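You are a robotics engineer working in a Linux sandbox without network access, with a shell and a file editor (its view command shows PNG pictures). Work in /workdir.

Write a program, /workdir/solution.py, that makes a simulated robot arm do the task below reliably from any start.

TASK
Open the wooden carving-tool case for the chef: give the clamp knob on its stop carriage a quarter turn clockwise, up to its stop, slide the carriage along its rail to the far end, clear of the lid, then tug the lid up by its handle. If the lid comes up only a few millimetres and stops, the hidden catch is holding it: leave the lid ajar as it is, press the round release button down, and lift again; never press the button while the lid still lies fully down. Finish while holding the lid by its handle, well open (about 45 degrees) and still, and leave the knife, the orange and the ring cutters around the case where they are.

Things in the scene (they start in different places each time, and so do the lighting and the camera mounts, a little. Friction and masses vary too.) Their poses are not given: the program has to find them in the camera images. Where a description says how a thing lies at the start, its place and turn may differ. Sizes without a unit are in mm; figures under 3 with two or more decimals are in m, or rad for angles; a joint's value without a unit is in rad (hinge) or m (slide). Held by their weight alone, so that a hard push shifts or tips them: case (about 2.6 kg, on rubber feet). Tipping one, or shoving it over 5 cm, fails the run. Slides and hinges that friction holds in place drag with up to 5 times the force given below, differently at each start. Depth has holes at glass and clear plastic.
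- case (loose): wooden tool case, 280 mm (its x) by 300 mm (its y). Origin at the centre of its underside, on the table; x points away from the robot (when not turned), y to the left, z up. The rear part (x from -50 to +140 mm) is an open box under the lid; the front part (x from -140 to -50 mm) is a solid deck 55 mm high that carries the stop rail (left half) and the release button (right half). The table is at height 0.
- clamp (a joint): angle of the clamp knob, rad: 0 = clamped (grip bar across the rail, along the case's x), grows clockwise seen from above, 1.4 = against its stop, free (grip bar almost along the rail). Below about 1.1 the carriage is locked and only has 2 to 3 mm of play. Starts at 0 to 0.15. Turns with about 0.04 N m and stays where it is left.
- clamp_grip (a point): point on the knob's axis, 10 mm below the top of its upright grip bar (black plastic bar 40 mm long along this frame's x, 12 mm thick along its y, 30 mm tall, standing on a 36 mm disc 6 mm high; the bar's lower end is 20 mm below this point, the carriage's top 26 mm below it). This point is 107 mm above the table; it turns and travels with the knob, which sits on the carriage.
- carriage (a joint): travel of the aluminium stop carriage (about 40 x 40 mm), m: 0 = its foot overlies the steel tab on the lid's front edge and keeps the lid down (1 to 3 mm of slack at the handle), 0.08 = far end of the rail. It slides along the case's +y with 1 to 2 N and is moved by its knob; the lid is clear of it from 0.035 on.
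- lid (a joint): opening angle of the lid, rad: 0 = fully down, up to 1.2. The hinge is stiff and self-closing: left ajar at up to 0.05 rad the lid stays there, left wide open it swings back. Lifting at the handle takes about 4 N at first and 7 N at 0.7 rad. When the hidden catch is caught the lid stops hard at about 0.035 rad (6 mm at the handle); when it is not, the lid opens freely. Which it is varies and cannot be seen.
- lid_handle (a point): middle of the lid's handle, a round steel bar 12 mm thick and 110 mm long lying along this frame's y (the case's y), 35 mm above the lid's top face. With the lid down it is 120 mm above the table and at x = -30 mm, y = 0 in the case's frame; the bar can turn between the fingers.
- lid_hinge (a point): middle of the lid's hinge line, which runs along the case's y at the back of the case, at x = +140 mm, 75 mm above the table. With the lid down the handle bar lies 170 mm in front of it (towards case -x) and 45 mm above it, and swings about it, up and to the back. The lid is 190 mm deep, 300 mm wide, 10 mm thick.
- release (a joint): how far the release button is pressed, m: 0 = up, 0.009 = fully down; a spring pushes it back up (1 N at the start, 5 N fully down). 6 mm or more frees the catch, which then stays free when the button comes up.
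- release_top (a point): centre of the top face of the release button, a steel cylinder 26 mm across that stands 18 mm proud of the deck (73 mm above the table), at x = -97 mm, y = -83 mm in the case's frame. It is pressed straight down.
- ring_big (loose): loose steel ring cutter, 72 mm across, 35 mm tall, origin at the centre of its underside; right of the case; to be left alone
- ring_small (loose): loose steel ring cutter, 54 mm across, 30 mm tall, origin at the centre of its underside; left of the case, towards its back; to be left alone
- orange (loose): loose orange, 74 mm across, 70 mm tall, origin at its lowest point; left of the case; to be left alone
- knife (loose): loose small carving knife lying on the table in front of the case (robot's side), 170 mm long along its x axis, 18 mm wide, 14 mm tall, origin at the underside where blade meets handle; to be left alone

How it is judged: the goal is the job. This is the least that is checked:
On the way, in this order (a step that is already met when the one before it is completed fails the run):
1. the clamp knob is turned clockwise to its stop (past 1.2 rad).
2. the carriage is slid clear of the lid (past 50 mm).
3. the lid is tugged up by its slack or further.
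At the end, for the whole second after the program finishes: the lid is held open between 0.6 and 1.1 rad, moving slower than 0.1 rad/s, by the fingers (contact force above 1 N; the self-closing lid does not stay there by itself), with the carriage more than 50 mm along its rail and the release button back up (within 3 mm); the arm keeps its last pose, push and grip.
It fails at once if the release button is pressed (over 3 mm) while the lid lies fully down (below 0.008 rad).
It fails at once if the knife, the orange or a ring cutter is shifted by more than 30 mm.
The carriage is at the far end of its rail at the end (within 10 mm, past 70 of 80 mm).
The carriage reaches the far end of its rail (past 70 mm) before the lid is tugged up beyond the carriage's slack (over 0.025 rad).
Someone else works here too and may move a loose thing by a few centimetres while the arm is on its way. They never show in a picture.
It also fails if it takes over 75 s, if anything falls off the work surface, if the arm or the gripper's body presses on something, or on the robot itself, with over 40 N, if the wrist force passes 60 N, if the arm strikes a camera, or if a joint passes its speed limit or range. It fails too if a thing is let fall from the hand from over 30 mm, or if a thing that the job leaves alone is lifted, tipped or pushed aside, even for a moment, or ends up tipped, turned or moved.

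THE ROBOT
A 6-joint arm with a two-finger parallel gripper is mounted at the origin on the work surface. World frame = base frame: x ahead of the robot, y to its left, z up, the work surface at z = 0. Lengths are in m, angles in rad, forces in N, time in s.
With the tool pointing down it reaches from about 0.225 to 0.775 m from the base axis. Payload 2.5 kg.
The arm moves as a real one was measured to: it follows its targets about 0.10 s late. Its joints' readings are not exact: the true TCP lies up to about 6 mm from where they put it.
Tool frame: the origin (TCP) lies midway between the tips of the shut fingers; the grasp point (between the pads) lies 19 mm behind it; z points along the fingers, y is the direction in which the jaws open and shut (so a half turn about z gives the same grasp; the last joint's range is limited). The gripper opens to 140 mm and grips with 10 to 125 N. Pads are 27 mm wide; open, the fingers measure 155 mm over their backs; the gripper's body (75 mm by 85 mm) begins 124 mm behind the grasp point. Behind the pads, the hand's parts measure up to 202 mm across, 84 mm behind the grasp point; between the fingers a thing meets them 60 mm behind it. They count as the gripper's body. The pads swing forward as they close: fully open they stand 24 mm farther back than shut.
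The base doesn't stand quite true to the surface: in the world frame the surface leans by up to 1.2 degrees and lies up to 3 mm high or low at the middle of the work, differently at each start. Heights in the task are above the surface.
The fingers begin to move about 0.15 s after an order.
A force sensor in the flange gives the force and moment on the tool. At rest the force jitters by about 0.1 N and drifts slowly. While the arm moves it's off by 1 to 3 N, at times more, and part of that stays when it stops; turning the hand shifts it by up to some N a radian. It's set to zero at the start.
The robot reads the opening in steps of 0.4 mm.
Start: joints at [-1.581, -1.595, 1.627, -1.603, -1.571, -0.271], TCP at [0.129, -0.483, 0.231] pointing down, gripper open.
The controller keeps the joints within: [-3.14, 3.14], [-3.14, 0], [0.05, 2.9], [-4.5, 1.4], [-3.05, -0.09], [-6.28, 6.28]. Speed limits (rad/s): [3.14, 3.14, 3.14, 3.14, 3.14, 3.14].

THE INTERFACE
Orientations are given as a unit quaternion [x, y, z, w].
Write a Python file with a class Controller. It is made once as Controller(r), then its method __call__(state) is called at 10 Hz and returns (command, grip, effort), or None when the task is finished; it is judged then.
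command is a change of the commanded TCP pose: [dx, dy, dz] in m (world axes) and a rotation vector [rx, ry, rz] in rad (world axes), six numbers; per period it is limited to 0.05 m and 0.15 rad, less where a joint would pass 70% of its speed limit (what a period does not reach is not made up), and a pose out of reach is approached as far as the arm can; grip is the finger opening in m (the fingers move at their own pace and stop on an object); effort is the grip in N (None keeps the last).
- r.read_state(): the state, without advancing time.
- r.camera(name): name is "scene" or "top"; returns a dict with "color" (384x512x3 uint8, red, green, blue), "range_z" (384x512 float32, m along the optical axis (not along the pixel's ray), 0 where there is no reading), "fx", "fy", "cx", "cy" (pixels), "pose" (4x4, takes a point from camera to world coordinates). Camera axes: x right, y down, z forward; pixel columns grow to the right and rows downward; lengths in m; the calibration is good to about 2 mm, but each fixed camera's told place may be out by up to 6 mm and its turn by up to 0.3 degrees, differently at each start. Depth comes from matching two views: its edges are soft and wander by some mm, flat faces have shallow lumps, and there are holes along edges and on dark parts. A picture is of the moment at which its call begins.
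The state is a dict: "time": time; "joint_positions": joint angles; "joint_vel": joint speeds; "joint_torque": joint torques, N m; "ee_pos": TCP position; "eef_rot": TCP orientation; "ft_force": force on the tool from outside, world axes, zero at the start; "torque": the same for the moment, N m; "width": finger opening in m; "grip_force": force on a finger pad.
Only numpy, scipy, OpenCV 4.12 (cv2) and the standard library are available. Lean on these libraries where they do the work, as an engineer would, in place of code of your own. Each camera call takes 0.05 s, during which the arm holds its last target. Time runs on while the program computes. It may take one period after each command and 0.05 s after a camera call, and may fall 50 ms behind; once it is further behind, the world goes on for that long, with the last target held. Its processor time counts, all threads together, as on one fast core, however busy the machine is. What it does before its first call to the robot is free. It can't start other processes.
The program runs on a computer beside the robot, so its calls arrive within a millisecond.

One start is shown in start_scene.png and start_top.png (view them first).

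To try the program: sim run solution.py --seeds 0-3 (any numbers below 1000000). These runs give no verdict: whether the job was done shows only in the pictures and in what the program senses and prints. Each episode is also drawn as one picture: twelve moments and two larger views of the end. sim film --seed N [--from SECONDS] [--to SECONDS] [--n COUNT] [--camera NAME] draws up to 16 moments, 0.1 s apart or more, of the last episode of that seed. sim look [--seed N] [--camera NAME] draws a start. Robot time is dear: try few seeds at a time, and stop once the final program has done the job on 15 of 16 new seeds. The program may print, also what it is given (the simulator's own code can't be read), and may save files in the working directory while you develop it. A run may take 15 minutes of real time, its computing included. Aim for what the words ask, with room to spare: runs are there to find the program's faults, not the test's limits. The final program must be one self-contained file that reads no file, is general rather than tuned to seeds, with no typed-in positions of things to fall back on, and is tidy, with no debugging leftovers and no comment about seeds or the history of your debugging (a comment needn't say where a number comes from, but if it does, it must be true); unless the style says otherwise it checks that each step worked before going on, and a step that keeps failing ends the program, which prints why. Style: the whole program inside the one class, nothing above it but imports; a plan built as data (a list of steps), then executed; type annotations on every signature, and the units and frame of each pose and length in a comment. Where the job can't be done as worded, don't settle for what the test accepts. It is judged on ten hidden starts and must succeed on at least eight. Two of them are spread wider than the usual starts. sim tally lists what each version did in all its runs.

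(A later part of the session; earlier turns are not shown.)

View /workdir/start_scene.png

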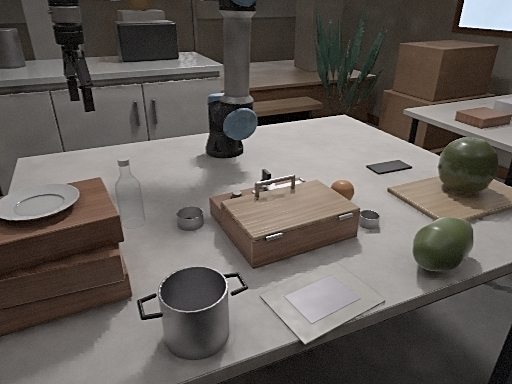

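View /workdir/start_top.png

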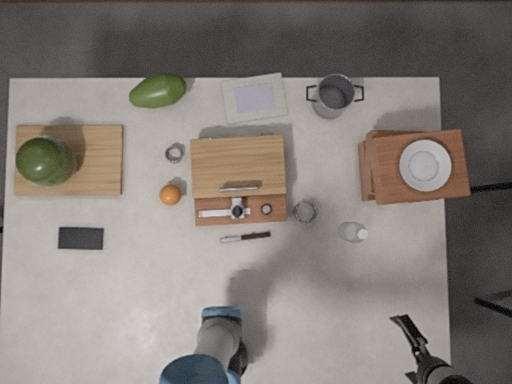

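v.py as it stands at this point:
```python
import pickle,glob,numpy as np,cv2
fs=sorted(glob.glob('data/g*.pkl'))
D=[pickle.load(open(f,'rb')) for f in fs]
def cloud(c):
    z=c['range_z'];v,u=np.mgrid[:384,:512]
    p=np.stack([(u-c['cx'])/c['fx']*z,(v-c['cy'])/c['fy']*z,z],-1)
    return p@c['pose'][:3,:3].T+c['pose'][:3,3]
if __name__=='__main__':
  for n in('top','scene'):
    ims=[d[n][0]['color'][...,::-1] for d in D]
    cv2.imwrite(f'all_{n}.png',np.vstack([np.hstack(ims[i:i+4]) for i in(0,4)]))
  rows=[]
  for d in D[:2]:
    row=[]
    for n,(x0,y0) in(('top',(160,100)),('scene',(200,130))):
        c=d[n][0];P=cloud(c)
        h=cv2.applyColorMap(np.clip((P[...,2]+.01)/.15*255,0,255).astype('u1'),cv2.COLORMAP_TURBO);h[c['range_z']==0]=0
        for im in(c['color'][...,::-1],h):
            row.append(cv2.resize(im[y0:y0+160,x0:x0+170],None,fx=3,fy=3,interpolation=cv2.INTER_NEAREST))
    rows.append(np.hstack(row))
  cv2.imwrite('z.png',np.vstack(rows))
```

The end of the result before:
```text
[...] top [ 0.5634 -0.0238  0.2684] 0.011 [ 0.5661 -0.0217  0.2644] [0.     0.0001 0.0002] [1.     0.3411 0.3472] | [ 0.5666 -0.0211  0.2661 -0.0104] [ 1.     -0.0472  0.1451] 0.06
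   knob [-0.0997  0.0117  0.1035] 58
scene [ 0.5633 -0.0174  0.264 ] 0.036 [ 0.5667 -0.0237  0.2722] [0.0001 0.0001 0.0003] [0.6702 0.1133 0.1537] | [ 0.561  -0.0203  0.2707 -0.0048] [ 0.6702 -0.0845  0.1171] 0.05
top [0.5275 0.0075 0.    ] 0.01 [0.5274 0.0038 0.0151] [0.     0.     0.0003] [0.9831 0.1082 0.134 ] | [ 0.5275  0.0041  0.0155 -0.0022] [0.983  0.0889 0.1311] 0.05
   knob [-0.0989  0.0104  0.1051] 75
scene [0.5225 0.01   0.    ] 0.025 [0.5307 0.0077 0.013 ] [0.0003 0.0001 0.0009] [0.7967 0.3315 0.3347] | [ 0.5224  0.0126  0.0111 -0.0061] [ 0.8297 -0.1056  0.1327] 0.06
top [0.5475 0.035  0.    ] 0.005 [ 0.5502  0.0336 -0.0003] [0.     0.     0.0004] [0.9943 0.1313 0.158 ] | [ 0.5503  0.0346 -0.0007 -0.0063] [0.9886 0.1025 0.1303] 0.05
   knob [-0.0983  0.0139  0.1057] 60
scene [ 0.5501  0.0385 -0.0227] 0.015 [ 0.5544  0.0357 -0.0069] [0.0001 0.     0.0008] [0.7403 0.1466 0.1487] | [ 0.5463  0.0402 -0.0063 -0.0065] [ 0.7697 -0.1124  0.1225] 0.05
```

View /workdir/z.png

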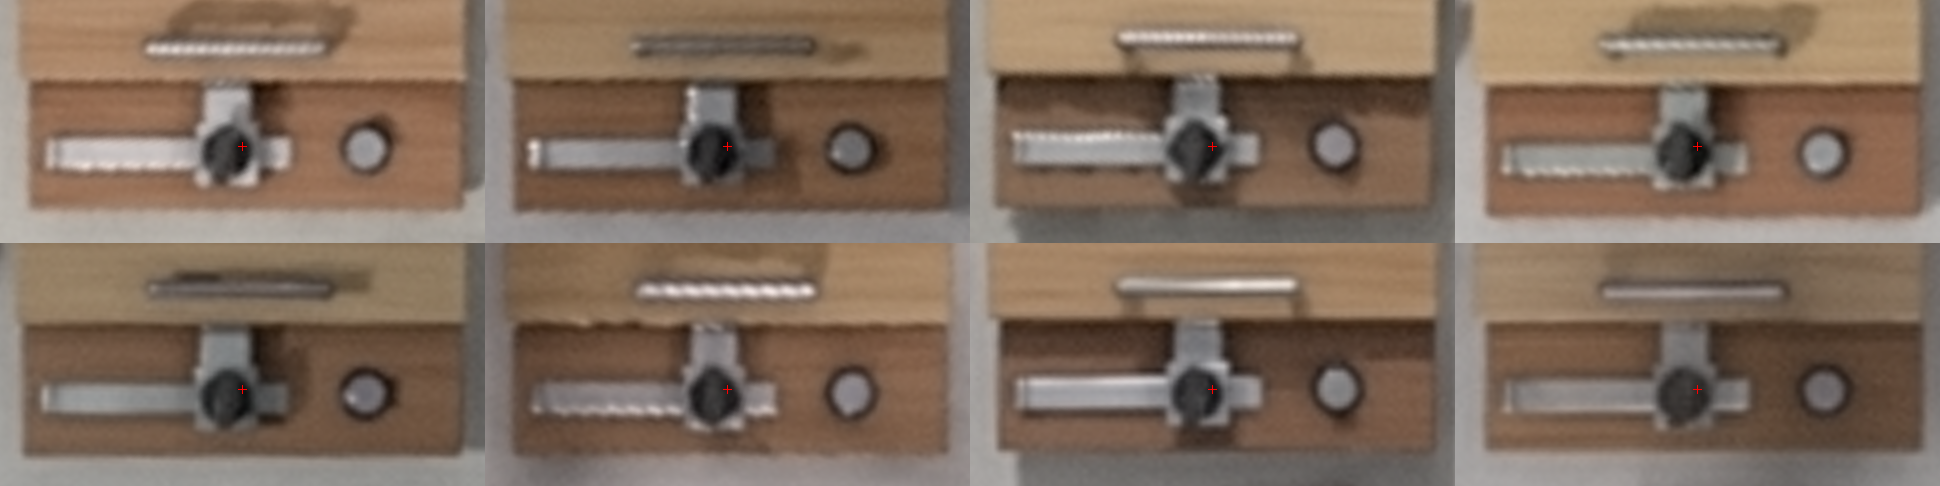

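```bash
cd /workdir; cat > base.py <<'E'
from collections.abc import Callable, Iterator
from typing import Any

import cv2
import numpy as np
from scipy.ndimage import map_coordinates
from scipy.optimize import least_squares
from scipy.spatial.transform import Rotation


class Controller:
    """Unclamps and slides the stop carriage, frees the catch if need be, and holds the lid open.

    Units are m, rad, N, N m and s throughout. Frames:
      world - the robot's base frame, as the joint readings give it;
      table - z = 0 on the work surface, z along its normal, x and y nearly those of the world;
      case  - origin under the case's centre, x towards the hinge, y along the rail, z up.
    A heading is the turn of the downward-pointing tool about the case's z, anticlockwise:
    at 0 the jaws shut along the case's y, at -pi/2 along its x.
    """

    class StepFailed(Exception):
        """A step did not have the effect it should have."""

    PERIOD = 0.1  # s
    CAMERAS = ("top", "scene")

    # Dimensions of the case: m, case frame.
    HALF_WIDTH = 0.150
    FRONT_X, LID_FRONT_X, BACK_X = -0.140, -0.050, 0.140
    DECK_Z, LID_Z = 0.055, 0.085
    DISC_Z, DISC_RADIUS, KNOB_TOP_Z = 0.087, 0.018, 0.117
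    HINGE = np.array([0.140, 0.0, 0.075])
    HANDLE = np.array([-0.030, 0.0, 0.120])
    BUTTON = np.array([-0.097, -0.083, 0.073])
    BAR_THICKNESS = 0.012  # m, of both the knob's bar and the lid's handle
    RAIL_LENGTH = 0.080  # m
    BUTTON_STROKE = 0.009  # m
    CLAMP_STOP = 1.4  # rad

#INIT
    # ------------------------------------------------------------------ geometry

    @staticmethod
    def _apply(transform: np.ndarray, points: np.ndarray) -> np.ndarray:
        """Carry points (..., 3; m) through a 4x4 transform."""
        return points @ transform[:3, :3].T + transform[:3, 3]

    @staticmethod
    def _matrix(pose: np.ndarray) -> np.ndarray:
        """The 4x4 case-to-table transform of a pose [x, y, z, yaw] (m, rad; table frame)."""
        transform = np.eye(4)
        transform[:3, :3] = Rotation.from_euler("z", pose[3]).as_matrix()
        transform[:3, 3] = pose[:3]
        return transform

    # ------------------------------------------------------------------ vision

    def _cloud(self, shot: dict[str, Any]) -> np.ndarray:
        """A point per pixel (m, in the frame of the shot's pose); NaN where depth has a hole."""
        depth = np.where(shot["range_z"] > 0, shot["range_z"], np.nan)
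        rows, cols = np.indices(depth.shape)
        rays = np.dstack([(cols - shot["cx"]) / shot["fx"], (rows - shot["cy"]) / shot["fy"], np.ones_like(depth)])
        return self._apply(shot["pose"], rays * depth[..., None])

    def _project(self, shot: dict[str, Any], points: np.ndarray) -> np.ndarray:
        """Pixels (column, row) of points given in the frame of the shot's pose (m)."""
        local = self._apply(np.linalg.inv(shot["pose"]), points)
        return local[..., :2] / local[..., 2:] * [shot["fx"], shot["fy"]] + [shot["cx"], shot["cy"]]

    def _shoot(self, name: str) -> dict[str, Any]:
        """Take a picture and add its "warmth": high on wood, near 0 on grey, in light or shade."""
        shot = dict(self.robot.camera(name))
        colour = shot["color"].astype(np.float32)
        shot["warmth"] = (colour[..., 0] - colour[..., 2]) / (colour.sum(axis=2) + 10)
        return shot

    def _fit_table(self, shot: dict[str, Any]) -> np.ndarray:
        """The 4x4 table-to-world transform, from the surface seen within the arm's reach."""
        points = self._cloud(shot)[::3, ::3].reshape(-1, 3)
        reach = np.hypot(points[:, 0], points[:, 1])
        points = points[(abs(points[:, 2]) < 0.035) & (points[:, 0] > 0.15) & (reach < 0.85)]
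        if len(points) < 200:
            raise self.StepFailed("the table is not in view")
        design = np.c_[points[:, :2], np.ones(len(points))]
        plane = least_squares(lambda p: design @ p - points[:, 2], np.zeros(3), loss="cauchy", f_scale=0.003).x
        transform = np.eye(4)
        transform[:3, :3] = Rotation.align_vectors([[-plane[0], -plane[1], 1]], [[0, 0, 1]])[0].as_matrix()
        transform[2, 3] = plane[2]
        return transform

    def _rough_pose(self, shots: list[dict[str, Any]]) -> np.ndarray:
        """Case pose [x, y, z, yaw] (table frame) from the lid-sized patch of wood at lid height."""
        cell, extent = 0.005, 1.0  # m: grid pitch, and half the side of the grid, table frame
        wood = np.vstack([self._cloud(shot)[shot["warmth"] > 0.07] for shot in shots])
        wood = wood[(abs(wood[:, :2]) < extent).all(axis=1)]
        cells = ((wood[abs(wood[:, 2] - self.LID_Z) < 0.010, :2] + extent) / cell).astype(int)
        grid = np.zeros((round(2 * extent / cell),) * 2, np.uint8)
        grid[cells[:, 1], cells[:, 0]] = 1
        grid = cv2.morphologyEx(grid, cv2.MORPH_CLOSE, np.ones((3, 3)))
        grid = cv2.morphologyEx(grid, cv2.MORPH_OPEN, np.ones((5, 5)))
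        lid_size = np.array([self.BACK_X - self.LID_FRONT_X, 2 * self.HALF_WIDTH])
        patches = []
        for contour in cv2.findContours(grid, cv2.RETR_EXTERNAL, cv2.CHAIN_APPROX_SIMPLE)[0]:
            centre, sides, degrees = cv2.minAreaRect(contour)
            misfit = abs(np.sort(sides) * cell - lid_size).sum()
            patches.append((misfit, centre, np.radians(degrees + 90 * (sides[0] > sides[1]))))
        if not patches or min(patches)[0] > 0.08:
            raise self.StepFailed("nothing in view looks like the case's lid")
        _, centre, yaw = min(patches)
        yaw = (yaw + np.pi / 2) % np.pi - np.pi / 2  # the hinge is on the side away from the robot
        lid_centre = (np.array(centre) + 0.5) * cell - extent
        origin = lid_centre - (self.BACK_X + self.LID_FRONT_X) / 2 * np.array([np.cos(yaw), np.sin(yaw)])
        return np.array([*origin, 0.0, yaw])

    def _outline(self, shot: dict[str, Any], pose: np.ndarray) -> tuple[np.ndarray, np.ndarray]:
        """Points along the case's silhouette (m, case frame) and their outward image normals."""
        blocks = [np.array([[x, y, z] for x in xs for y in (-self.HALF_WIDTH, self.HALF_WIDTH) for z in (0.002, top)])
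                  for xs, top in (((self.LID_FRONT_X, self.BACK_X), self.LID_Z),
                                  ((self.FRONT_X, self.LID_FRONT_X), self.DECK_Z))]
        images = [self._project(shot, self._apply(self._matrix(pose), block)).astype(np.float32) for block in blocks]
        points, normals = [], []
        for block, corners, other in zip(blocks, images, images[::-1]):
            hull, other_hull = cv2.convexHull(corners, returnPoints=False)[:, 0], cv2.convexHull(other)
            for a, b in zip(hull, np.roll(hull, -1)):
                edge = corners[b] - corners[a]
                length = np.linalg.norm(edge)  # pixels
                normal = np.array([edge[1], -edge[0]]) / length
                normal *= np.sign(normal @ (corners[a] - corners.mean(axis=0)))
                for share in np.arange(3, length - 3, 2) / length:
                    outside = corners[a] + share * edge + 2 * normal
                    if cv2.pointPolygonTest(other_hull, tuple(map(float, outside)), False) < 0:
                        points.append(block[a] + share * (block[b] - block[a]))
                        normals.append(normal)
        return np.array(points), np.array(normals)

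    def _find_edges(self, shot: dict[str, Any], pose: np.ndarray, reach: int) -> tuple[np.ndarray, ...]:
        """Outline points (m, case frame), normals and pixels where wood gives way to grey within `reach` pixels."""
        points, normals = self._outline(shot, pose)
        expected = self._project(shot, self._apply(self._matrix(pose), points))
        samples = expected[:, None] + np.arange(-reach, reach + 0.1, 0.25)[:, None] * normals[:, None]
        profiles = map_coordinates(shot["warmth"], [samples[..., 1], samples[..., 0]], order=1)
        inner, outer = profiles[:, :4].mean(axis=1), profiles[:, -4:].mean(axis=1)
        shift = (2 * (profiles > (inner + outer)[:, None] / 2).mean(axis=1) - 1) * reach
        clear = (inner > 0.08) & (outer < 0.05)
        return points[clear], normals[clear], (expected + shift[:, None] * normals)[clear]

    def _fit_pose(self, shots: list[dict[str, Any]]) -> np.ndarray:
        """Case pose [x, y, z, yaw] (table frame) that lays its outline on the colour edges of the shots."""
        def misses(trial: np.ndarray) -> np.ndarray:
            """Distances (pixels) of the found edges from the outline at the trial pose."""
            to_table = self._matrix(trial)
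            return np.concatenate([((self._project(shot, self._apply(to_table, points)) - pixels) * normals).sum(axis=1)
                                   for shot, (points, normals, pixels) in zip(shots, edges)])

        pose = self._rough_pose(shots)
        for reach in (8, 4, 4):
            edges = [self._find_edges(shot, pose, reach) for shot in shots]
            pose = least_squares(misses, pose, loss="cauchy", f_scale=0.5).x
        if (abs(misses(pose)) < 0.7).sum() < 50:
            raise self.StepFailed("the case's outline does not match the picture")
        return pose

    def _find_knob(self, shot: dict[str, Any], pose: np.ndarray) -> np.ndarray:
        """The knob's axis (x, y; m, case frame): the dark disc under what stands tallest on the deck."""
        to_table = self._matrix(pose)
        x, y, z = self._apply(np.linalg.inv(to_table), self._cloud(shot)).reshape(-1, 3).T
        tall = ((x > self.FRONT_X) & (x < self.LID_FRONT_X - 0.015) & (abs(y) < self.HALF_WIDTH)
                & (z > self.DISC_Z) & (z < self.KNOB_TOP_Z + 0.020))
        if tall.sum() < 8:
            raise self.StepFailed("no knob is seen on the deck")
        dx, dy = np.mgrid[-30:31, -30:31] * 0.001  # m, case frame
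        patch = np.dstack([np.median(x[tall]) + dx, np.median(y[tall]) + dy, np.full_like(dx, self.DISC_Z)])
        pixels = self._project(shot, self._apply(to_table, patch)).astype(np.float32)
        brightness = cv2.remap(shot["color"].max(axis=2), pixels, None, cv2.INTER_LINEAR).astype(np.float32)
        disc = (np.hypot(dx, dy) <= self.DISC_RADIUS).astype(np.float32)
        _, _, (col, row), _ = cv2.minMaxLoc(cv2.filter2D(brightness, -1, disc, borderType=cv2.BORDER_REPLICATE))
        return patch[row, col, :2]

    def _survey(self) -> None:
        """Find the table, the case and the knob, and shift both cameras onto their mean estimate."""
        shots = [self._shoot(name) for name in self.CAMERAS]
        tables = [self._fit_table(shot) for shot in shots]
        for shot, table in zip(shots, tables):
            shot["pose"] = np.linalg.inv(table) @ shot["pose"]
        poses = [self._fit_pose([shot]) for shot in shots]
        self.knob = self._find_knob(shots[0], poses[0])
        seen = [table @ self._matrix(pose) for table, pose in zip(tables, poses)]
        self.case = np.eye(4)
        self.case[:3, :3] = Rotation.from_matrix([each[:3, :3] for each in seen]).mean().as_matrix()
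        self.case[:3, 3] = np.mean([each[:3, 3] for each in seen], axis=0)
        mean_pose = np.mean(poses, axis=0) * [1, 1, 0, 1]
        self.table = self.case @ np.linalg.inv(self._matrix(mean_pose))
        self.mounts = {name: self._matrix(mean_pose) @ np.linalg.inv(self._matrix(pose)) @ shot["pose"]
                       for name, shot, pose in zip(self.CAMERAS, shots, poses)}

    def _track(self) -> float:
        """Look at the case again and return how far its deck has moved since the last look (m)."""
        shots = [self._shoot(name) | {"pose": mount} for name, mount in self.mounts.items()]
        before = self._apply(self.case, self.BUTTON)
        self.case = self.table @ self._matrix(self._fit_pose(shots) * [1, 1, 0, 1])
        return float(np.linalg.norm(self._apply(self.case, self.BUTTON) - before))
E
cat > t.py <<'E'
from v import D
import base,numpy as np,time
np.set_printoptions(precision=4,suppress=True,linewidth=200)
class Rb:
    def __init__(s,d):s.d=d;s.i=0
    def camera(s,n):return s.d[n][s.i]
for d in D:
    c=base.Controller();c.robot=Rb(d);t=time.process_time();c._survey();t1=time.process_time();c.robot.i=1;m=c._track();print(c.case[:3,3],c.knob,m,t1-t,time.process_time()-t1)
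E
python3 t.py
cat > exp_tail.py <<'E'

    def __init__(self,r):
        self.robot=r;self.log=[];self.g=self.run();self.grip=.14;self.eff=10;self.fix=np.zeros(3)
    def __call__(self,s):
        self.s=s
        if not self.log: self.cp=s['ee_pos'].copy();self.cr=Rotation.from_quat(s['eef_rot'])
        self.log.append(1)
        p,r=self.cp.copy(),self.cr
        try: next(self.g)
        except StopIteration: return None
        return np.r_[self.cp-p,(self.cr*r.inv()).as_rotvec()],self.grip,self.eff
    def W(self,p): return self._apply(self.case,np.array(p)+self.fix)
    def C(self,p): return self._apply(np.linalg.inv(self.case),p)-self.fix
    def O(self,h): return Rotation.from_matrix(self.case[:3,:3])*Rotation.from_euler('xz',[np.pi,h])
    def F(self): return self.case[:3,:3].T@(self.s['ft_force']-self.f0)
    def tare(self): self.f0=self.s['ft_force'].copy();self.m0=self.s['torque'].copy()
    def pr(self,t=''):
        print(t,round(self.s['time'],2),'cmd',self.C(self.cp)*1e3,'ee',self.C(self.s['ee_pos'])*1e3,'F',self.F(),'M',(self.case[:3,:3].T@(self.s['torque']-self.m0))*10,'w',round(self.s['width']*1e3,1),round(self.s['grip_force'],1))
    def mv(self,p,r,v=.25):
        p0,r0=self.cp.copy(),self.cr;rv=(r*r0.inv()).as_rotvec()
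        n=int(max(np.linalg.norm(p-p0)/v,np.linalg.norm(rv)/.9,.3)*15)
        for i in range(1,n+1):
            a=(1-np.cos(np.pi*i/n))/2;self.cp=p0+a*(p-p0);self.cr=Rotation.from_rotvec(a*rv)*r0;yield
        for _ in range(4):yield
    def run(self):
        np.set_printoptions(precision=1,suppress=True,linewidth=200)
        self._survey();self.tare();k=self.knob;self.grip=0
        yield from self.mv(self.cp+[0,0,.1],self.cr)
        yield from self.mv(self.W([*k,.33]),self.O(-np.pi/2),.3);self.pr()
        print('moved',self._track())
        yield from self.mv(self.W([*k,.16]),self.O(-np.pi/2));self.pr()
        print('moved',self._track())
        yield from self.mv(self.W([*k,.135]),self.O(-np.pi/2));self.pr();self.tare()
        for i in range(90):
            self.cp=self.cp-self.case[:3,2]*.0004;yield
            if i%5==0 or self.F()[2]>1.5:self.pr('z')
            if self.F()[2]>6:break
        for i in range(4):yield;self.pr('hold')
        self.fix[2]+=self.C(self.s['ee_pos'])[2]-.117;print(self.fix*1e3)
        yield from self.mv(self.W([*k,.13]),self.cr);self.grip=.055
        yield from self.mv(self.W([*k,.13]),self.O(0));self.pr()
        yield from self.mv(self.W([*k,.096]),self.O(0),.05);self.pr();self.tare()
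        for i in range(32):
            self.grip=max(0,self.grip-.002)
            self.cp=self.cp+self.case[:3,1]*np.clip(self.F()[1]*.0001,-.001,.001);yield;self.pr('c')
        self.eff=25
        for i in range(4):yield;self.pr('e')
        for ax in(0,1):
          for d in[1]*3+[0]*3+[-1]*6+[0]*3+[1]*3:
            self.cp=self.cp+self.case[:3,ax]*d*.0002;yield;self.pr('st')
        h=0
        while h>-1.48:
            h-=.03;self.cr=self.O(h);self.cp=self.cp+self.case[:3,:2]@np.clip(self.F()[:2]*.00005,-.001,.001);yield;self.pr('t%.2f'%h)
            if np.linalg.norm(self.F())>25 or (self.s['torque']-self.m0)[2]>.8:break
        for i in range(4):yield;self.pr('hold')
        print('moved',self._track())
E
cat base.py exp_tail.py > exp.py; sim run exp.py --seeds 0
```

```text
[ 0.5762 -0.0262  0.0083] [-0.1003  0.0103] 5.066299893551257e-05 0.12899888999999987 0.05693935299999997
[ 0.5909 -0.0074 -0.0032] [-0.1002  0.0087] 0.00012768538099081794 0.10793030199999998 0.052400840000000004
[ 0.5584  0.0183 -0.0026] [-0.0988  0.0112] 3.5809521065666305e-05 0.1040326789999999 0.056694365000000024
[ 0.608   0.0974 -0.0097] [-0.1005  0.0092] 7.356597658540955e-05 0.10255557000000004 0.05488138100000017
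[ 0.5712 -0.0513 -0.0036] [-0.1018  0.0089] 0.00010016503598647956 0.10317704800000005 0.05505731199999997
[ 0.5635 -0.0205 -0.0021] [-0.1011  0.01  ] 4.419520854500439e-05 0.10351110899999982 0.05475938300000016
[ 0.5249  0.0084 -0.0015] [-0.1011  0.0111] 6.740767757359212e-05 0.10463721000000037 0.053189562000000024
[ 0.5484  0.0372 -0.0034] [-0.101   0.0097] 2.2595994403727045e-05 0.10479474 0.056289501999999825
seed 0: ran (33.37 s, 0.07 s of it while the program computed)
  peaks (forces smoothed over 0.04 s; joint_speed as a share of its limit): {'wrist_N': 15.71, 'joint_speed': 0.37}
  printed:
     4.58 cmd [-100.7   10.2  330. ] ee [-100.7   10.2  330. ] F [ 5.2 -1.1 -0.3] M [-0.7 -1.7  0.1] w 0.0 0.0
    moved 9.294423106656768e-05
     6.08 cmd [-100.7   10.2  160. ] ee [-100.7   10.2  160. ] F [ 5.1 -0.5  0.6] M [-0.6 -1.8  0. ] w 0.0 0.0
    moved 0.0005410805214546746
     6.97 cmd [-100.7   10.2  135. ] ee [-100.7   10.2  135. ] F [ 5.  -0.3  0.4] M [-0.5 -1.5  0.2] w 0.0 0.0
    z 7.08 cmd [-100.7   10.2  134.6] ee [-100.7   10.2  134.9] F [ 0.  -0.   0.2] M [ 0.2 -0.1 -0. ] w 0.0 0.0
    z 7.58 cmd [-100.7   10.2  132.6] ee [-100.7   10.2  133. ] F [ 0.4  0.  -0. ] M [ 0.1 -0.3  0. ] w 0.0 0.0
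    z 8.07 cmd [-100.7   10.2  130.6] ee [-100.7   10.2  131. ] F [0.5 0.3 0.1] M [ 0.1 -0.4 -0.1] w 0.0 0.0
    z 8.57 cmd [-100.7   10.2  128.6] ee [-100.7   10.2  129. ] F [ 0.3 -0.4  0.2] M [-0.  -0.2 -0.2] w 0.0 0.0
    z 9.07 cmd [-100.7   10.2  126.6] ee [-100.7   10.2  127. ] F [ 0.2 -0.6  0.3] M [-0.3 -0.1 -0. ] w 0.0 0.0
    z 9.57 cmd [-100.7   10.2  124.6] ee [-100.7   10.2  125. ] F [ 0.3 -0.4  0.1] M [-0.1 -0.2 -0. ] w 0.0 0.0
    z 10.07 cmd [-100.7   10.2  122.6] ee [-100.7   10.2  122.9] F [ 0.  -0.5  0.4] M [-0.2 -0.2 -0.1] w 0.0 0.0
    z 10.57 cmd [-100.7   10.2  120.6] ee [-100.7   10.2  121. ] F [ 0.1 -0.4  0.4] M [-0.1 -0.2  0. ] w 0.0 0.0
    z 11.07 cmd [-100.7   10.2  118.6] ee [-100.7   10.2  119. ] F [ 0.  -0.3 -0.1] M [-0.1 -0.2 -0.2] w 0.0 0.0
    z 11.57 cmd [-100.7   10.2  116.6] ee [-100.7   10.2  117. ] F [ 0.1 -0.3  0.1] M [-0.  -0.1 -0.2] w 0.0 0.0
    z 12.07 cmd [-100.7   10.2  114.6] ee [-100.7   10.2  115. ] F [ 0.4 -0.1 -0. ] M [-0.1 -0.3 -0. ] w 0.0 0.0
    z 12.57 cmd [-100.7   10.2  112.6] ee [-100.7   10.2  113. ] F [0.3 0.  0.3] M [-0.  -0.3 -0.1] w 0.0 0.0
    z 13.07 cmd [-100.7   10.2  110.6] ee [-100.7   10.2  111. ] F [ 0.7 -0.1  0.1] M [ 0.  -0.3 -0.1] w 0.0 0.0
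    z 13.57 cmd [-100.7   10.2  108.6] ee [-100.7   10.2  109. ] F [ 0.1 -0.4  0.1] M [ 0.1 -0.2 -0.1] w 0.0 0.0
    z 13.88 cmd [-100.7   10.2  107.4] ee [-100.6   10.2  108. ] F [-1.5 -0.5  6.2] M [-1.1  4.9  0. ] w 0.0 3.0
    hold 13.97 cmd [-100.7   10.2  107.4] ee [-100.5   10.2  107.9] F [-2.5 -0.8  8.8] M [-1.5  8.  -0.1] w 0.0 4.2
    hold 14.07 cmd [-100.7   10.2  107.4] ee [-100.5   10.3  107.9] F [-2.4 -0.7  8.5] M [-1.8  8.3 -0. ] w 0.0 4.2
    hold 14.18 cmd [-100.7   10.2  107.4] ee [-100.5   10.3  107.9] F [-2.5 -0.7  8.6] M [-1.7  8.2 -0.3] w 0.0 4.2
    hold 14.28 cmd [-100.7   10.2  107.4] ee [-100.5   10.3  107.9] F [-2.4 -0.7  8.7] M [-1.6  8.2 -0.1] w 0.0 4.2
    [ 0.   0.  -9.1]
     18.07 cmd [-100.7   10.2  130. ] ee [-100.7   10.2  130. ] F [-11.4  -4.1  -0.8] M [-1.2  3.9  0.3] w 54.8 0.0
     19.48 cmd [-100.7   10.2   96. ] ee [-100.7   10.2   96. ] F [-11.3  -4.2  -0.2] M [-1.3  3.7  0.2] w 54.8 0.0
    c 19.57 cmd [-100.7   10.2   96. ] ee [-100.7   10.2   96. ] F [0.1 0.2 0.2] M [0.  0.2 0.1] w 54.8 0.0
    c 19.68 cmd [-100.7   10.2   96. ] ee [-100.7   10.2   96. ] F [ 0.1 -0.1  0.2] M [0. 0. 0.] w 52.9 0.0
    c 19.77 cmd [-100.7   10.2   96. ] ee [-100.7   10.2   96. ] F [-0.1 -0.   0.3] M [ 0.  -0.   0.1] w 51.0 0.0
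    c 19.88 cmd [-100.7   10.2   96. ] ee [-100.7   10.2   96. ] F [-0.1 -0.   0.4] M [0.  0.  0.1] w 49.1 0.0
    c 19.98 cmd [-100.7   10.2   96. ] ee [-100.7   10.2   96. ] F [ 0.1 -0.1  0.2] M [-0.1  0.1  0.1] w 46.9 0.0
    c 20.07 cmd [-100.7   10.2   96. ] ee [-100.7   10.2   96. ] F [-0.   0.1  0.3] M [ 0.1 -0.1 -0.1] w 45.0 0.0
    c 20.18 cmd [-100.7   10.2   96. ] ee [-100.7   10.2   96. ] F [0.3 0.2 0.5] M [0.1 0.  0.1] w 43.1 0.0
    c 20.27 cmd [-100.7   10.3   96. ] ee [-100.7   10.2   96. ] F [ 0.  -0.   0.3] M [ 0.  -0.1 -0. ] w 41.2 0.0
    c 20.38 cmd [-100.7   10.2   96. ] ee [-100.7   10.2   96. ] F [ 0.  -0.   0.3] M [ 0.1  0.  -0. ] w 38.9 0.0
    c 20.48 cmd [-100.7   10.2   96. ] ee [-100.7   10.2   96. ] F [0.1 0.1 0.3] M [0.2 0.  0. ] w 37.0 0.0
    c 20.57 cmd [-100.7   10.3   96. ] ee [-100.7   10.2   96. ] F [0.2 0.1 0.3] M [ 0.  -0.1 -0.1] w 35.2 0.0
    c 20.68 cmd [-100.7   10.3   96. ] ee [-100.7   10.3   96. ] F [0.1 0.1 0.2] M [-0.  -0.  -0.1] w 32.9 0.0
    c 20.77 cmd [-100.7   10.3   96. ] ee [-100.7   10.3   96. ] F [-0.   0.   0.2] M [ 0.1 -0.1  0.2] w 31.0 0.0
    c 20.88 cmd [-100.7   10.3   96. ] ee [-100.7   10.3   96. ] F [ 0.2 -0.   0.4] M [0.  0.1 0. ] w 29.1 0.0
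    c 20.98 cmd [-100.7   10.3   96. ] ee [-100.7   10.3   96. ] F [0.  0.1 0.2] M [0.1 0.  0. ] w 27.2 0.0
    c 21.07 cmd [-100.7   10.3   96. ] ee [-100.7   10.3   96. ] F [0.1 0.2 0.1] M [0.  0.  0.1] w 24.9 0.0
    c 21.18 cmd [-100.7   10.3   96. ] ee [-100.7   10.3   96. ] F [-0.1 -0.   0.4] M [0.  0.  0.1] w 23.1 0.0
    c 21.27 cmd [-100.7   10.3   96. ] ee [-100.7   10.3   96. ] F [0.1 0.2 0.4] M [ 0.1 -0.  -0.1] w 21.2 0.0
    c 21.38 cmd [-100.7   10.3   96. ] ee [-100.7   10.3   96. ] F [ 0.  -0.   0.6] M [ 0.  -0.1 -0.1] w 18.9 0.0
    c 21.48 cmd [-100.7   10.3   96. ] ee [-100.7   10.3   96. ] F [-0.   0.2  0.4] M [ 0.1 -0.1 -0. ] w 17.0 0.0
    c 21.57 cmd [-100.7   10.3   96. ] ee [-100.7   10.5   96. ] F [0.1 2.  0.4] M [ 5.6  0.1 -0.1] w 15.1 0.9
    c 21.68 cmd [-100.7   10.5   96. ] ee [-100.7   10.6   96.1] F [-0.1  1.2  0.7] M [ 4.   0.8 -1.7] w 14.0 9.3
    c 21.77 cmd [-100.7   10.6   96. ] ee [-100.7   10.6   96.1] F [-0.1  0.6  0.8] M [ 1.7  0.8 -1.7] w 14.0 9.3
    c 21.88 cmd [-100.7   10.7   96. ] ee [-100.7   10.7   96.1] F [-0.1  0.   0.7] M [ 0.2  0.8 -1.7] w 14.0 9.2
    c 21.98 cmd [-100.7   10.7   96. ] ee [-100.7   10.7   96.1] F [-0.1  0.1  1.2] M [-0.5  0.7 -1.7] w 14.0 9.2
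    c 22.07 cmd [-100.7   10.7   96. ] ee [-100.7   10.7   96.1] F [-0.3 -0.   1. ] M [-0.6  0.9 -1.6] w 14.0 9.2
    c 22.18 cmd [-100.7   10.7   96. ] ee [-100.7   10.7   96.1] F [-0.3 -0.1  1.2] M [-0.5  1.  -1.7] w 14.0 9.2
    c 22.27 cmd [-100.7   10.7   96. ] ee [-100.7   10.7   96.1] F [-0.2 -0.1  1. ] M [-0.5  0.9 -1.7] w 14.0 9.2
    c 22.38 cmd [-100.7   10.7   96. ] ee [-100.7   10.7   96.1] F [0.  0.1 1.1] M [-0.6  0.8 -1.9] w 14.0 9.2
    c 22.48 cmd [-100.7   10.7   96. ] ee [-100.7   10.7   96.1] F [0.1 0.1 1. ] M [-0.6  0.8 -1.8] w 14.0 9.2
    c 22.57 cmd [-100.7   10.7   96. ] ee [-100.7   10.7   96. ] F [-0.3  0.1  1.1] M [-0.6  0.7 -1.7] w 14.0 9.2
    c 22.68 cmd [-100.7   10.7   96. ] ee [-100.7   10.7   96.1] F [-0.1 -0.3  1. ] M [-0.7  0.9 -1.6] w 14.0 9.2
    e 22.77 cmd [-100.7   10.7   96. ] ee [-100.7   10.8   96.1] F [-0.   0.7  1.3] M [ 2.1  0.9 -1.8] w 11.0 26.6
    e 22.88 cmd [-100.7   10.7   96. ] ee [-100.7   10.8   96.1] F [-0.3  0.9  1.6] M [ 2.1  0.9 -1.7] w 11.0 26.6
    e 22.98 cmd [-100.7   10.7   96. ] ee [-100.7   10.8   96.1] F [-0.   1.1  1.6] M [ 2.1  0.8 -1.8] w 11.0 26.6
    e 23.07 cmd [-100.7   10.7   96. ] ee [-100.7   10.8   96.1] F [0.1 0.8 1.6] M [ 2.1  1.  -1.8] w 11.0 26.6
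    st 23.18 cmd [-100.5   10.7   96. ] ee [-100.6   10.8   96.1] F [-0.7  0.8  1.8] M [ 2.   2.4 -1.8] w 11.0 26.7
    st 23.27 cmd [-100.3   10.7   96. ] ee [-100.5   10.8   96.1] F [-1.9  0.8  2.6] M [ 1.5  6.3 -1.9] w 11.0 26.7
    st 23.38 cmd [-100.1   10.7   96. ] ee [-100.4   10.8   96.1] F [-3.   0.6  3.5] M [ 0.9 10.3 -1.7] w 11.0 26.8
    st 23.48 cmd [-100.1   10.7   96. ] ee [-100.4   10.8   96.1] F [-3.6  0.2  4.2] M [ 0.5 12.8 -1.9] w 11.0 26.8
    st 23.57 cmd [-100.1   10.7   96. ] ee [-100.4   10.8   96.1] F [-3.8  0.3  4.3] M [ 0.3 13.1 -1.9] w 11.0 26.8
    st 23.68 cmd [-100.1   10.7   96. ] ee [-100.4   10.8   96.1] F [-3.7  0.1  4.4] M [ 0.3 13.1 -1.8] w 11.0 26.8
    st 23.77 cmd [-100.3   10.7   96. ] ee [-100.4   10.8   96.1] F [-3.3  0.4  4. ] M [ 0.5 11.7 -1.7] w 11.0 26.8
    st 23.88 cmd [-100.5   10.7   96. ] ee [-100.5   10.8   96.1] F [-2.2  0.5  3.5] M [ 0.9  7.5 -1.8] w 11.0 26.8
    st 23.98 cmd [-100.7   10.7   96. ] ee [-100.6   10.8   96.1] F [-1.   0.5  1.9] M [ 1.6  3.6 -1.8] w 11.0 26.6
    st 24.07 cmd [-100.9   10.7   96. ] ee [-100.7   10.8   96.1] F [0.3 1.  0.7] M [ 2.1 -0.6 -1.8] w 11.0 26.5
    st 24.18 cmd [-101.1   10.7   96. ] ee [-100.8   10.8   96.1] F [1.4 0.9 0.1] M [ 2.5 -4.7 -1.7] w 11.0 26.5
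    st 24.27 cmd [-101.3   10.7   96. ] ee [-100.9   10.8   96.1] F [ 2.9  0.9 -0.9] M [ 2.6 -8.9 -1.8] w 11.0 26.4
    st 24.38 cmd [-101.3   10.7   96. ] ee [-100.9   10.8   96.1] F [ 3.6  0.9 -1.5] M [  2.8 -11.6  -1.6] w 11.0 26.3
    st 24.48 cmd [-101.3   10.7   96. ] ee [-100.9   10.8   96.2] F [ 3.6  0.8 -1.4] M [  2.8 -12.   -1.6] w 11.0 26.3
    st 24.57 cmd [-101.3   10.7   96. ] ee [-100.9   10.8   96.1] F [ 3.8  0.9 -1.5] M [  2.8 -12.   -1.7] w 11.0 26.3
    st 24.68 cmd [-101.1   10.7   96. ] ee [-100.9   10.8   96.1] F [ 3.5  0.9 -0.9] M [  2.6 -10.4  -1.6] w 11.0 26.3
    st 24.77 cmd [-100.9   10.7   96. ] ee [-100.8   10.8   96.1] F [ 1.8  0.7 -0. ] M [ 2.3 -6.5 -1.7] w 11.0 26.4
    st 24.88 cmd [-100.7   10.7   96. ] ee [-100.7   10.8   96.1] F [0.7 0.5 0.8] M [ 1.6 -2.3 -1.7] w 11.0 26.5
    st 24.98 cmd [-100.7   10.9   96. ] ee [-100.7   10.8   96.1] F [ 0.2 -0.   1.4] M [ 0.2  0.3 -1.7] w 11.0 26.6
    st 25.07 cmd [-100.7   11.1   96. ] ee [-100.7   10.9   96.1] F [-0.1 -0.8  1.6] M [-2.4  0.9 -1.7] w 11.0 26.6
    st 25.18 cmd [-100.7   11.3   96. ] ee [-100.6   11.    96.1] F [-0.3 -1.8  1.7] M [-5.8  1.  -1.8] w 11.0 26.6
    st 25.27 cmd [-100.7   11.3   96. ] ee [-100.6   11.    96.1] F [-0.4 -2.2  1.9] M [-7.7  1.1 -1.8] w 11.0 26.6
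    st 25.38 cmd [-100.7   11.3   96. ] ee [-100.6   11.    96.1] F [-0.3 -2.3  1.8] M [-7.9  1.3 -1.6] w 11.0 26.6
    st 25.48 cmd [-100.7   11.3   96. ] ee [-100.6   11.    96.1] F [-0.4 -2.1  1.6] M [-7.9  1.3 -1.8] w 11.0 26.6
    st 25.57 cmd [-100.7   11.1   96. ] ee [-100.6   11.    96.1] F [-0.3 -2.   1.8] M [-7.   1.2 -1.8] w 11.0 26.6
    st 25.68 cmd [-100.7   10.9   96. ] ee [-100.6   10.9   96.1] F [-0.2 -1.3  1.5] M [-4.2  0.5 -1.7] w 11.0 26.5
    st 25.77 cmd [-100.7   10.7   96. ] ee [-100.6   10.8   96.1] F [-0.1 -0.2  1.6] M [-1.1  0.5 -1.8] w 11.0 26.5
    st 25.88 cmd [-100.7   10.5   96. ] ee [-100.6   10.8   96.1] F [-0.2  0.7  1.6] M [ 2.1  0.5 -1.7] w 11.0 26.6
    st 25.98 cmd [-100.7   10.3   96. ] ee [-100.6   10.7   96.1] F [-0.2  1.4  1.5] M [ 5.5  0.2 -1.7] w 11.0 26.6
    st 26.07 cmd [-100.7   10.1   96. ] ee [-100.7   10.6   96.1] F [0.2 2.5 1.3] M [ 8.6 -0.1 -1.6] w 11.0 26.6
    st 26.18 cmd [-100.7   10.1   96. ] ee [-100.7   10.6   96.1] F [0.1 3.1 1.1] M [10.6 -0.  -1.6] w 10.6 26.6
    st 26.27 cmd [-100.7   10.1   96. ] ee [-100.7   10.5   96.1] F [0.1 2.8 1.2] M [11.  -0.2 -1.8] w 10.6 26.6
    st 26.38 cmd [-100.7   10.1   96. ] ee [-100.7   10.5   96.1] F [0.3 3.2 1.2] M [10.8 -0.1 -1.6] w 10.6 26.6
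    st 26.48 cmd [-100.7   10.3   96. ] ee [-100.7   10.6   96.1] F [0.  2.6 1.3] M [ 9.9  0.1 -1.8] w 10.6 26.6
    st 26.57 cmd [-100.7   10.5   96. ] ee [-100.7   10.7   96.1] F [0.  2.  1.4] M [ 7.3  0.6 -1.8] w 11.0 26.6
    st 26.68 cmd [-100.7   10.7   96. ] ee [-100.7   10.8   96.1] F [-0.1  1.   1.4] M [ 4.2  0.6 -1.7] w 11.0 26.6
    t-0.03 26.77 cmd [-100.7   10.8   96. ] ee [-100.7   10.8   96.1] F [-0.9  0.1  1.8] M [ 1.4  2.9 -0.5] w 10.6 25.8
    t-0.06 26.88 cmd [-100.8   10.8   96. ] ee [-100.7   10.8   96.1] F [-0.5 -0.3  1.7] M [-0.9  1.   1.8] w 10.6 25.7
    t-0.09 26.98 cmd [-100.8   10.8   96. ] ee [-100.7   10.8   96.1] F [-0.2 -0.4  1.7] M [-2.   0.6  1.8] w 10.6 25.7
    t-0.12 27.07 cmd [-100.8   10.8   96. ] ee [-100.7   10.7   96.1] F [ 0.8 -0.2  1.5] M [-3.1  0.3  1.6] w 10.6 25.7
    t-0.15 27.18 cmd [-100.8   10.7   96. ] ee [-100.7   10.6   96.1] F [ 0.2 -0.4  2. ] M [-4.4  0.7  1.7] w 10.6 25.7
    t-0.18 27.27 cmd [-100.8   10.7   96. ] ee [-100.7   10.5   96.1] F [ 0.6 -0.6  1.6] M [-5.9  1.4  1.7] w 10.6 25.7
    t-0.21 27.38 cmd [-100.7   10.7   96. ] ee [-100.7   10.5   96.1] F [ 0.3 -0.8  2. ] M [-7.2  2.2  1.7] w 10.6 25.7
    t-0.24 27.48 cmd [-100.7   10.7   96. ] ee [-100.7   10.4   96.1] F [-0.6 -0.7  2.7] M [-8.5  2.9  1.8] w 10.6 25.8
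    t-0.27 27.57 cmd [-100.7   10.6   96. ] ee [-100.7   10.4   96.1] F [-0.3 -0.7  2.8] M [-9.2  3.6  1.7] w 10.6 25.8
    t-0.30 27.68 cmd [-100.8   10.6   96. ] ee [-100.7   10.3   96.1] F [-0.1 -0.9  2.2] M [-10.    3.4   1.5] w 10.6 25.8
    t-0.33 27.77 cmd [-100.8   10.5   96. ] ee [-100.7   10.2   96.1] F [ 0.  -1.1  2.7] M [-10.7   4.1   1.7] w 11.0 25.8
    t-0.36 27.88 cmd [-100.8   10.5   96. ] ee [-100.7   10.1   96.1] F [ 0.1 -1.2  3. ] M [-11.1   4.5   1.5] w 11.0 25.8
    t-0.39 27.98 cmd [-100.8   10.4   96. ] ee [-100.7   10.1   96.1] F [-0.  -1.2  2.9] M [-11.7   5.2   1.5] w 11.0 25.8
    t-0.42 28.07 cmd [-100.8   10.4   96. ] ee [-100.8   10.    96.1] F [ 0.3 -0.8  3.9] M [-11.9   5.9   1.7] w 11.0 25.8
    t-0.45 28.18 cmd [-100.7   10.3   96. ] ee [-100.8    9.9   96.1] F [ 0.3 -0.7  3.1] M [-12.2   6.1   1.5] w 11.0 25.9
    t-0.48 28.27 cmd [-100.7   10.3   96. ] ee [-100.8    9.9   96.1] F [-0.2 -0.8  3.6] M [-12.3   7.    1.6] w 11.0 25.9
    t-0.51 28.38 cmd [-100.7   10.3   96. ] ee [-100.8    9.9   96.1] F [ 0.6 -0.2  4.2] M [-12.2   8.1   1.5] w 11.0 25.9
    t-0.54 28.48 cmd [-100.7   10.2   96. ] ee [-100.8    9.8   96.1] F [-0.  -0.8  4.1] M [-12.3   9.2   1.5] w 11.0 25.9
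    t-0.57 28.57 cmd [-100.7   10.2   96. ] ee [-100.8    9.8   96.1] F [ 0.6 -0.   4.3] M [-12.3  10.4   1.6] w 11.0 26.0
    t-0.60 28.68 cmd [-100.7   10.2   96. ] ee [-100.9    9.8   96.1] F [-0.2  0.1  5.1] M [-12.   11.6   1.5] w 11.0 26.0
    t-0.63 28.77 cmd [-100.7   10.2   96. ] ee [-100.9    9.8   96.1] F [-0.9  0.4  5.1] M [-12.1  13.    1.5] w 11.0 26.0
    t-0.66 28.88 cmd [-100.7   10.2   96. ] ee [-100.9    9.8   96.1] F [-1.  -0.3  5.2] M [-12.1  13.7   1.3] w 11.0 26.0
    t-0.69 28.98 cmd [-100.8   10.2   96. ] ee [-101.     9.8   96.1] F [-0.1  0.9  5.4] M [-12.2  13.9   1.4] w 11.0 26.0
    t-0.72 29.07 cmd [-100.8   10.3   96. ] ee [-101.     9.8   96.1] F [0.3 0.4 5.5] M [-12.1  14.2   1.4] w 11.0 26.0
    t-0.75 29.18 cmd [-100.8   10.3   96. ] ee [-101.1    9.9   96.1] F [-0.1  0.3  5.7] M [-12.2  16.    1.5] w 11.0 26.1
    t-0.78 29.27 cmd [-100.8   10.3   96. ] ee [-101.1    9.9   96.1] F [-0.6  0.7  6.1] M [-12.1  17.3   1.5] w 11.0 26.1
    t-0.81 29.38 cmd [-100.8   10.3   96. ] ee [-101.1    9.9   96.1] F [-1.   0.5  6.4] M [-12.1  18.4   1.4] w 11.0 26.1
    t-0.84 29.48 cmd [-100.9   10.4   96. ] ee [-101.2    9.9   96.1] F [-0.4  1.1  6.4] M [-12.3  18.9   1.4] w 11.0 26.1
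    t-0.87 29.57 cmd [-100.9   10.4   96. ] ee [-101.2   10.    96.1] F [-1.1  0.9  6.6] M [-12.3  19.6   1.5] w 11.0 26.2
    t-0.90 29.68 cmd [-100.9   10.5   96. ] ee [-101.3   10.    96.1] F [-0.6  1.   6.6] M [-12.2  20.1   1.3] w 11.0 26.2
    t-0.93 29.77 cmd [-101.    10.5   96. ] ee [-101.4   10.1   96.1] F [-1.1  1.5  7.3] M [-12.1  20.8   1.5] w 11.0 26.2
    t-0.96 29.88 cmd [-101.    10.6   96. ] ee [-101.4   10.1   96.1] F [-0.6  1.6  7. ] M [-12.2  21.4   1.3] w 11.0 26.2
    t-0.99 29.98 cmd [-101.    10.7   96. ] ee [-101.5   10.2   96.1] F [-0.2  1.8  7.2] M [-12.1  21.9   1.5] w 11.0 26.2
    t-1.02 30.07 cmd [-101.1   10.7   96. ] ee [-101.5   10.3   96. ] F [-0.   1.   7.8] M [-12.2  23.    1.5] w 11.0 26.2
    t-1.05 30.18 cmd [-101.1   10.8   96. ] ee [-101.6   10.4   96.1] F [-0.1  1.3  8.4] M [-12.   24.3   1.5] w 11.0 26.3
    t-1.08 30.27 cmd [-101.1   10.9   96. ] ee [-101.6   10.4   96. ] F [-0.4  1.2  8.4] M [-12.2  25.7   1.5] w 11.0 26.3
    t-1.11 30.38 cmd [-101.1   10.9   96. ] ee [-101.7   10.5   96. ] F [-0.5  1.5  8.1] M [-12.1  27.2   1.5] w 11.0 26.3
    t-1.14 30.48 cmd [-101.1   11.    96. ] ee [-101.7   10.6   96. ] F [-0.9  1.1  8.7] M [-12.3  28.2   1.4] w 11.0 26.4
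    t-1.17 30.57 cmd [-101.2   11.    96. ] ee [-101.8   10.7   96. ] F [-0.6  0.6  9. ] M [-12.4  29.4   1.3] w 11.0 26.4
    t-1.20 30.68 cmd [-101.2   11.1   96. ] ee [-101.8   10.7   96.1] F [-0.9  1.   9.6] M [-12.1  29.5   1.5] w 11.0 26.4
    t-1.23 30.77 cmd [-101.2   11.1   96. ] ee [-101.9   10.7   96. ] F [-1.1  1.5  9.6] M [-12.2  30.5   1.3] w 11.0 26.4
    t-1.26 30.88 cmd [-101.3   11.2   96. ] ee [-101.9   10.8   96. ] F [-0.9  0.9 10. ] M [-12.3  31.3   1.5] w 11.0 26.4
    t-1.29 30.98 cmd [-101.3   11.2   96. ] ee [-102.    10.9   96. ] F [-0.9  0.8 10.1] M [-12.3  31.9   1.6] w 11.0 26.4
    t-1.32 31.07 cmd [-101.4   11.3   96. ] ee [-102.1   10.9   96. ] F [-1.   0.7 10.1] M [-12.4  32.6   1.5] w 11.0 26.5
    t-1.35 31.18 cmd [-101.4   11.3   96. ] ee [-102.2   11.    96. ] F [-0.6  1.3 10.1] M [-12.3  33.5   1.5] w 11.0 26.5
    t-1.38 31.27 cmd [-101.5   11.4   96. ] ee [-102.2   11.    96. ] F [-0.6  1.4 10. ] M [-12.4  34.5   1.6] w 11.0 26.5
    t-1.41 31.38 cmd [-101.5   11.5   96. ] ee [-102.3   11.1   96. ] F [-0.9  0.7 10.6] M [-12.4  35.6   1.6] w 11.0 26.5
    t-1.44 31.48 cmd [-101.5   11.5   96. ] ee [-102.3   11.2   96. ] F [ 0.1  1.1 10.5] M [-10.8  32.7   6.5] w 11.0 27.5
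    t-1.47 31.57 cmd [-101.5   11.5   96. ] ee [-102.3   11.3   96.1] F [ 0.5  0.3 10.3] M [-11.2  31.3   9.3] w 11.0 32.7
    hold 31.68 cmd [-101.5   11.5   96. ] ee [-102.3   11.3   96.1] F [ 0.9  0.7 10.3] M [-11.2  31.3  11.1] w 11.0 37.5
    hold 31.77 cmd [-101.5   11.5   96. ] ee [-102.3   11.3   96.1] F [ 0.9  0.6 10.5] M [-11.2  31.4  11.6] w 11.0 38.5
    hold 31.88 cmd [-101.5   11.5   96. ] ee [-102.3   11.3   96.1] F [ 1.   0.6 10.5] M [-11.3  31.2  11.6] w 11.0 38.7
    hold 31.98 cmd [-101.5   11.5   96. ] ee [-102.3   11.3   96.1] F [ 0.9  0.5 10.4] M [-11.1  31.3  11.7] w 11.0 38.7
    moved 0.00013648023041748828
seed 0 drawn, picture: /workdir/pics/film_9_0.png
1 run
```

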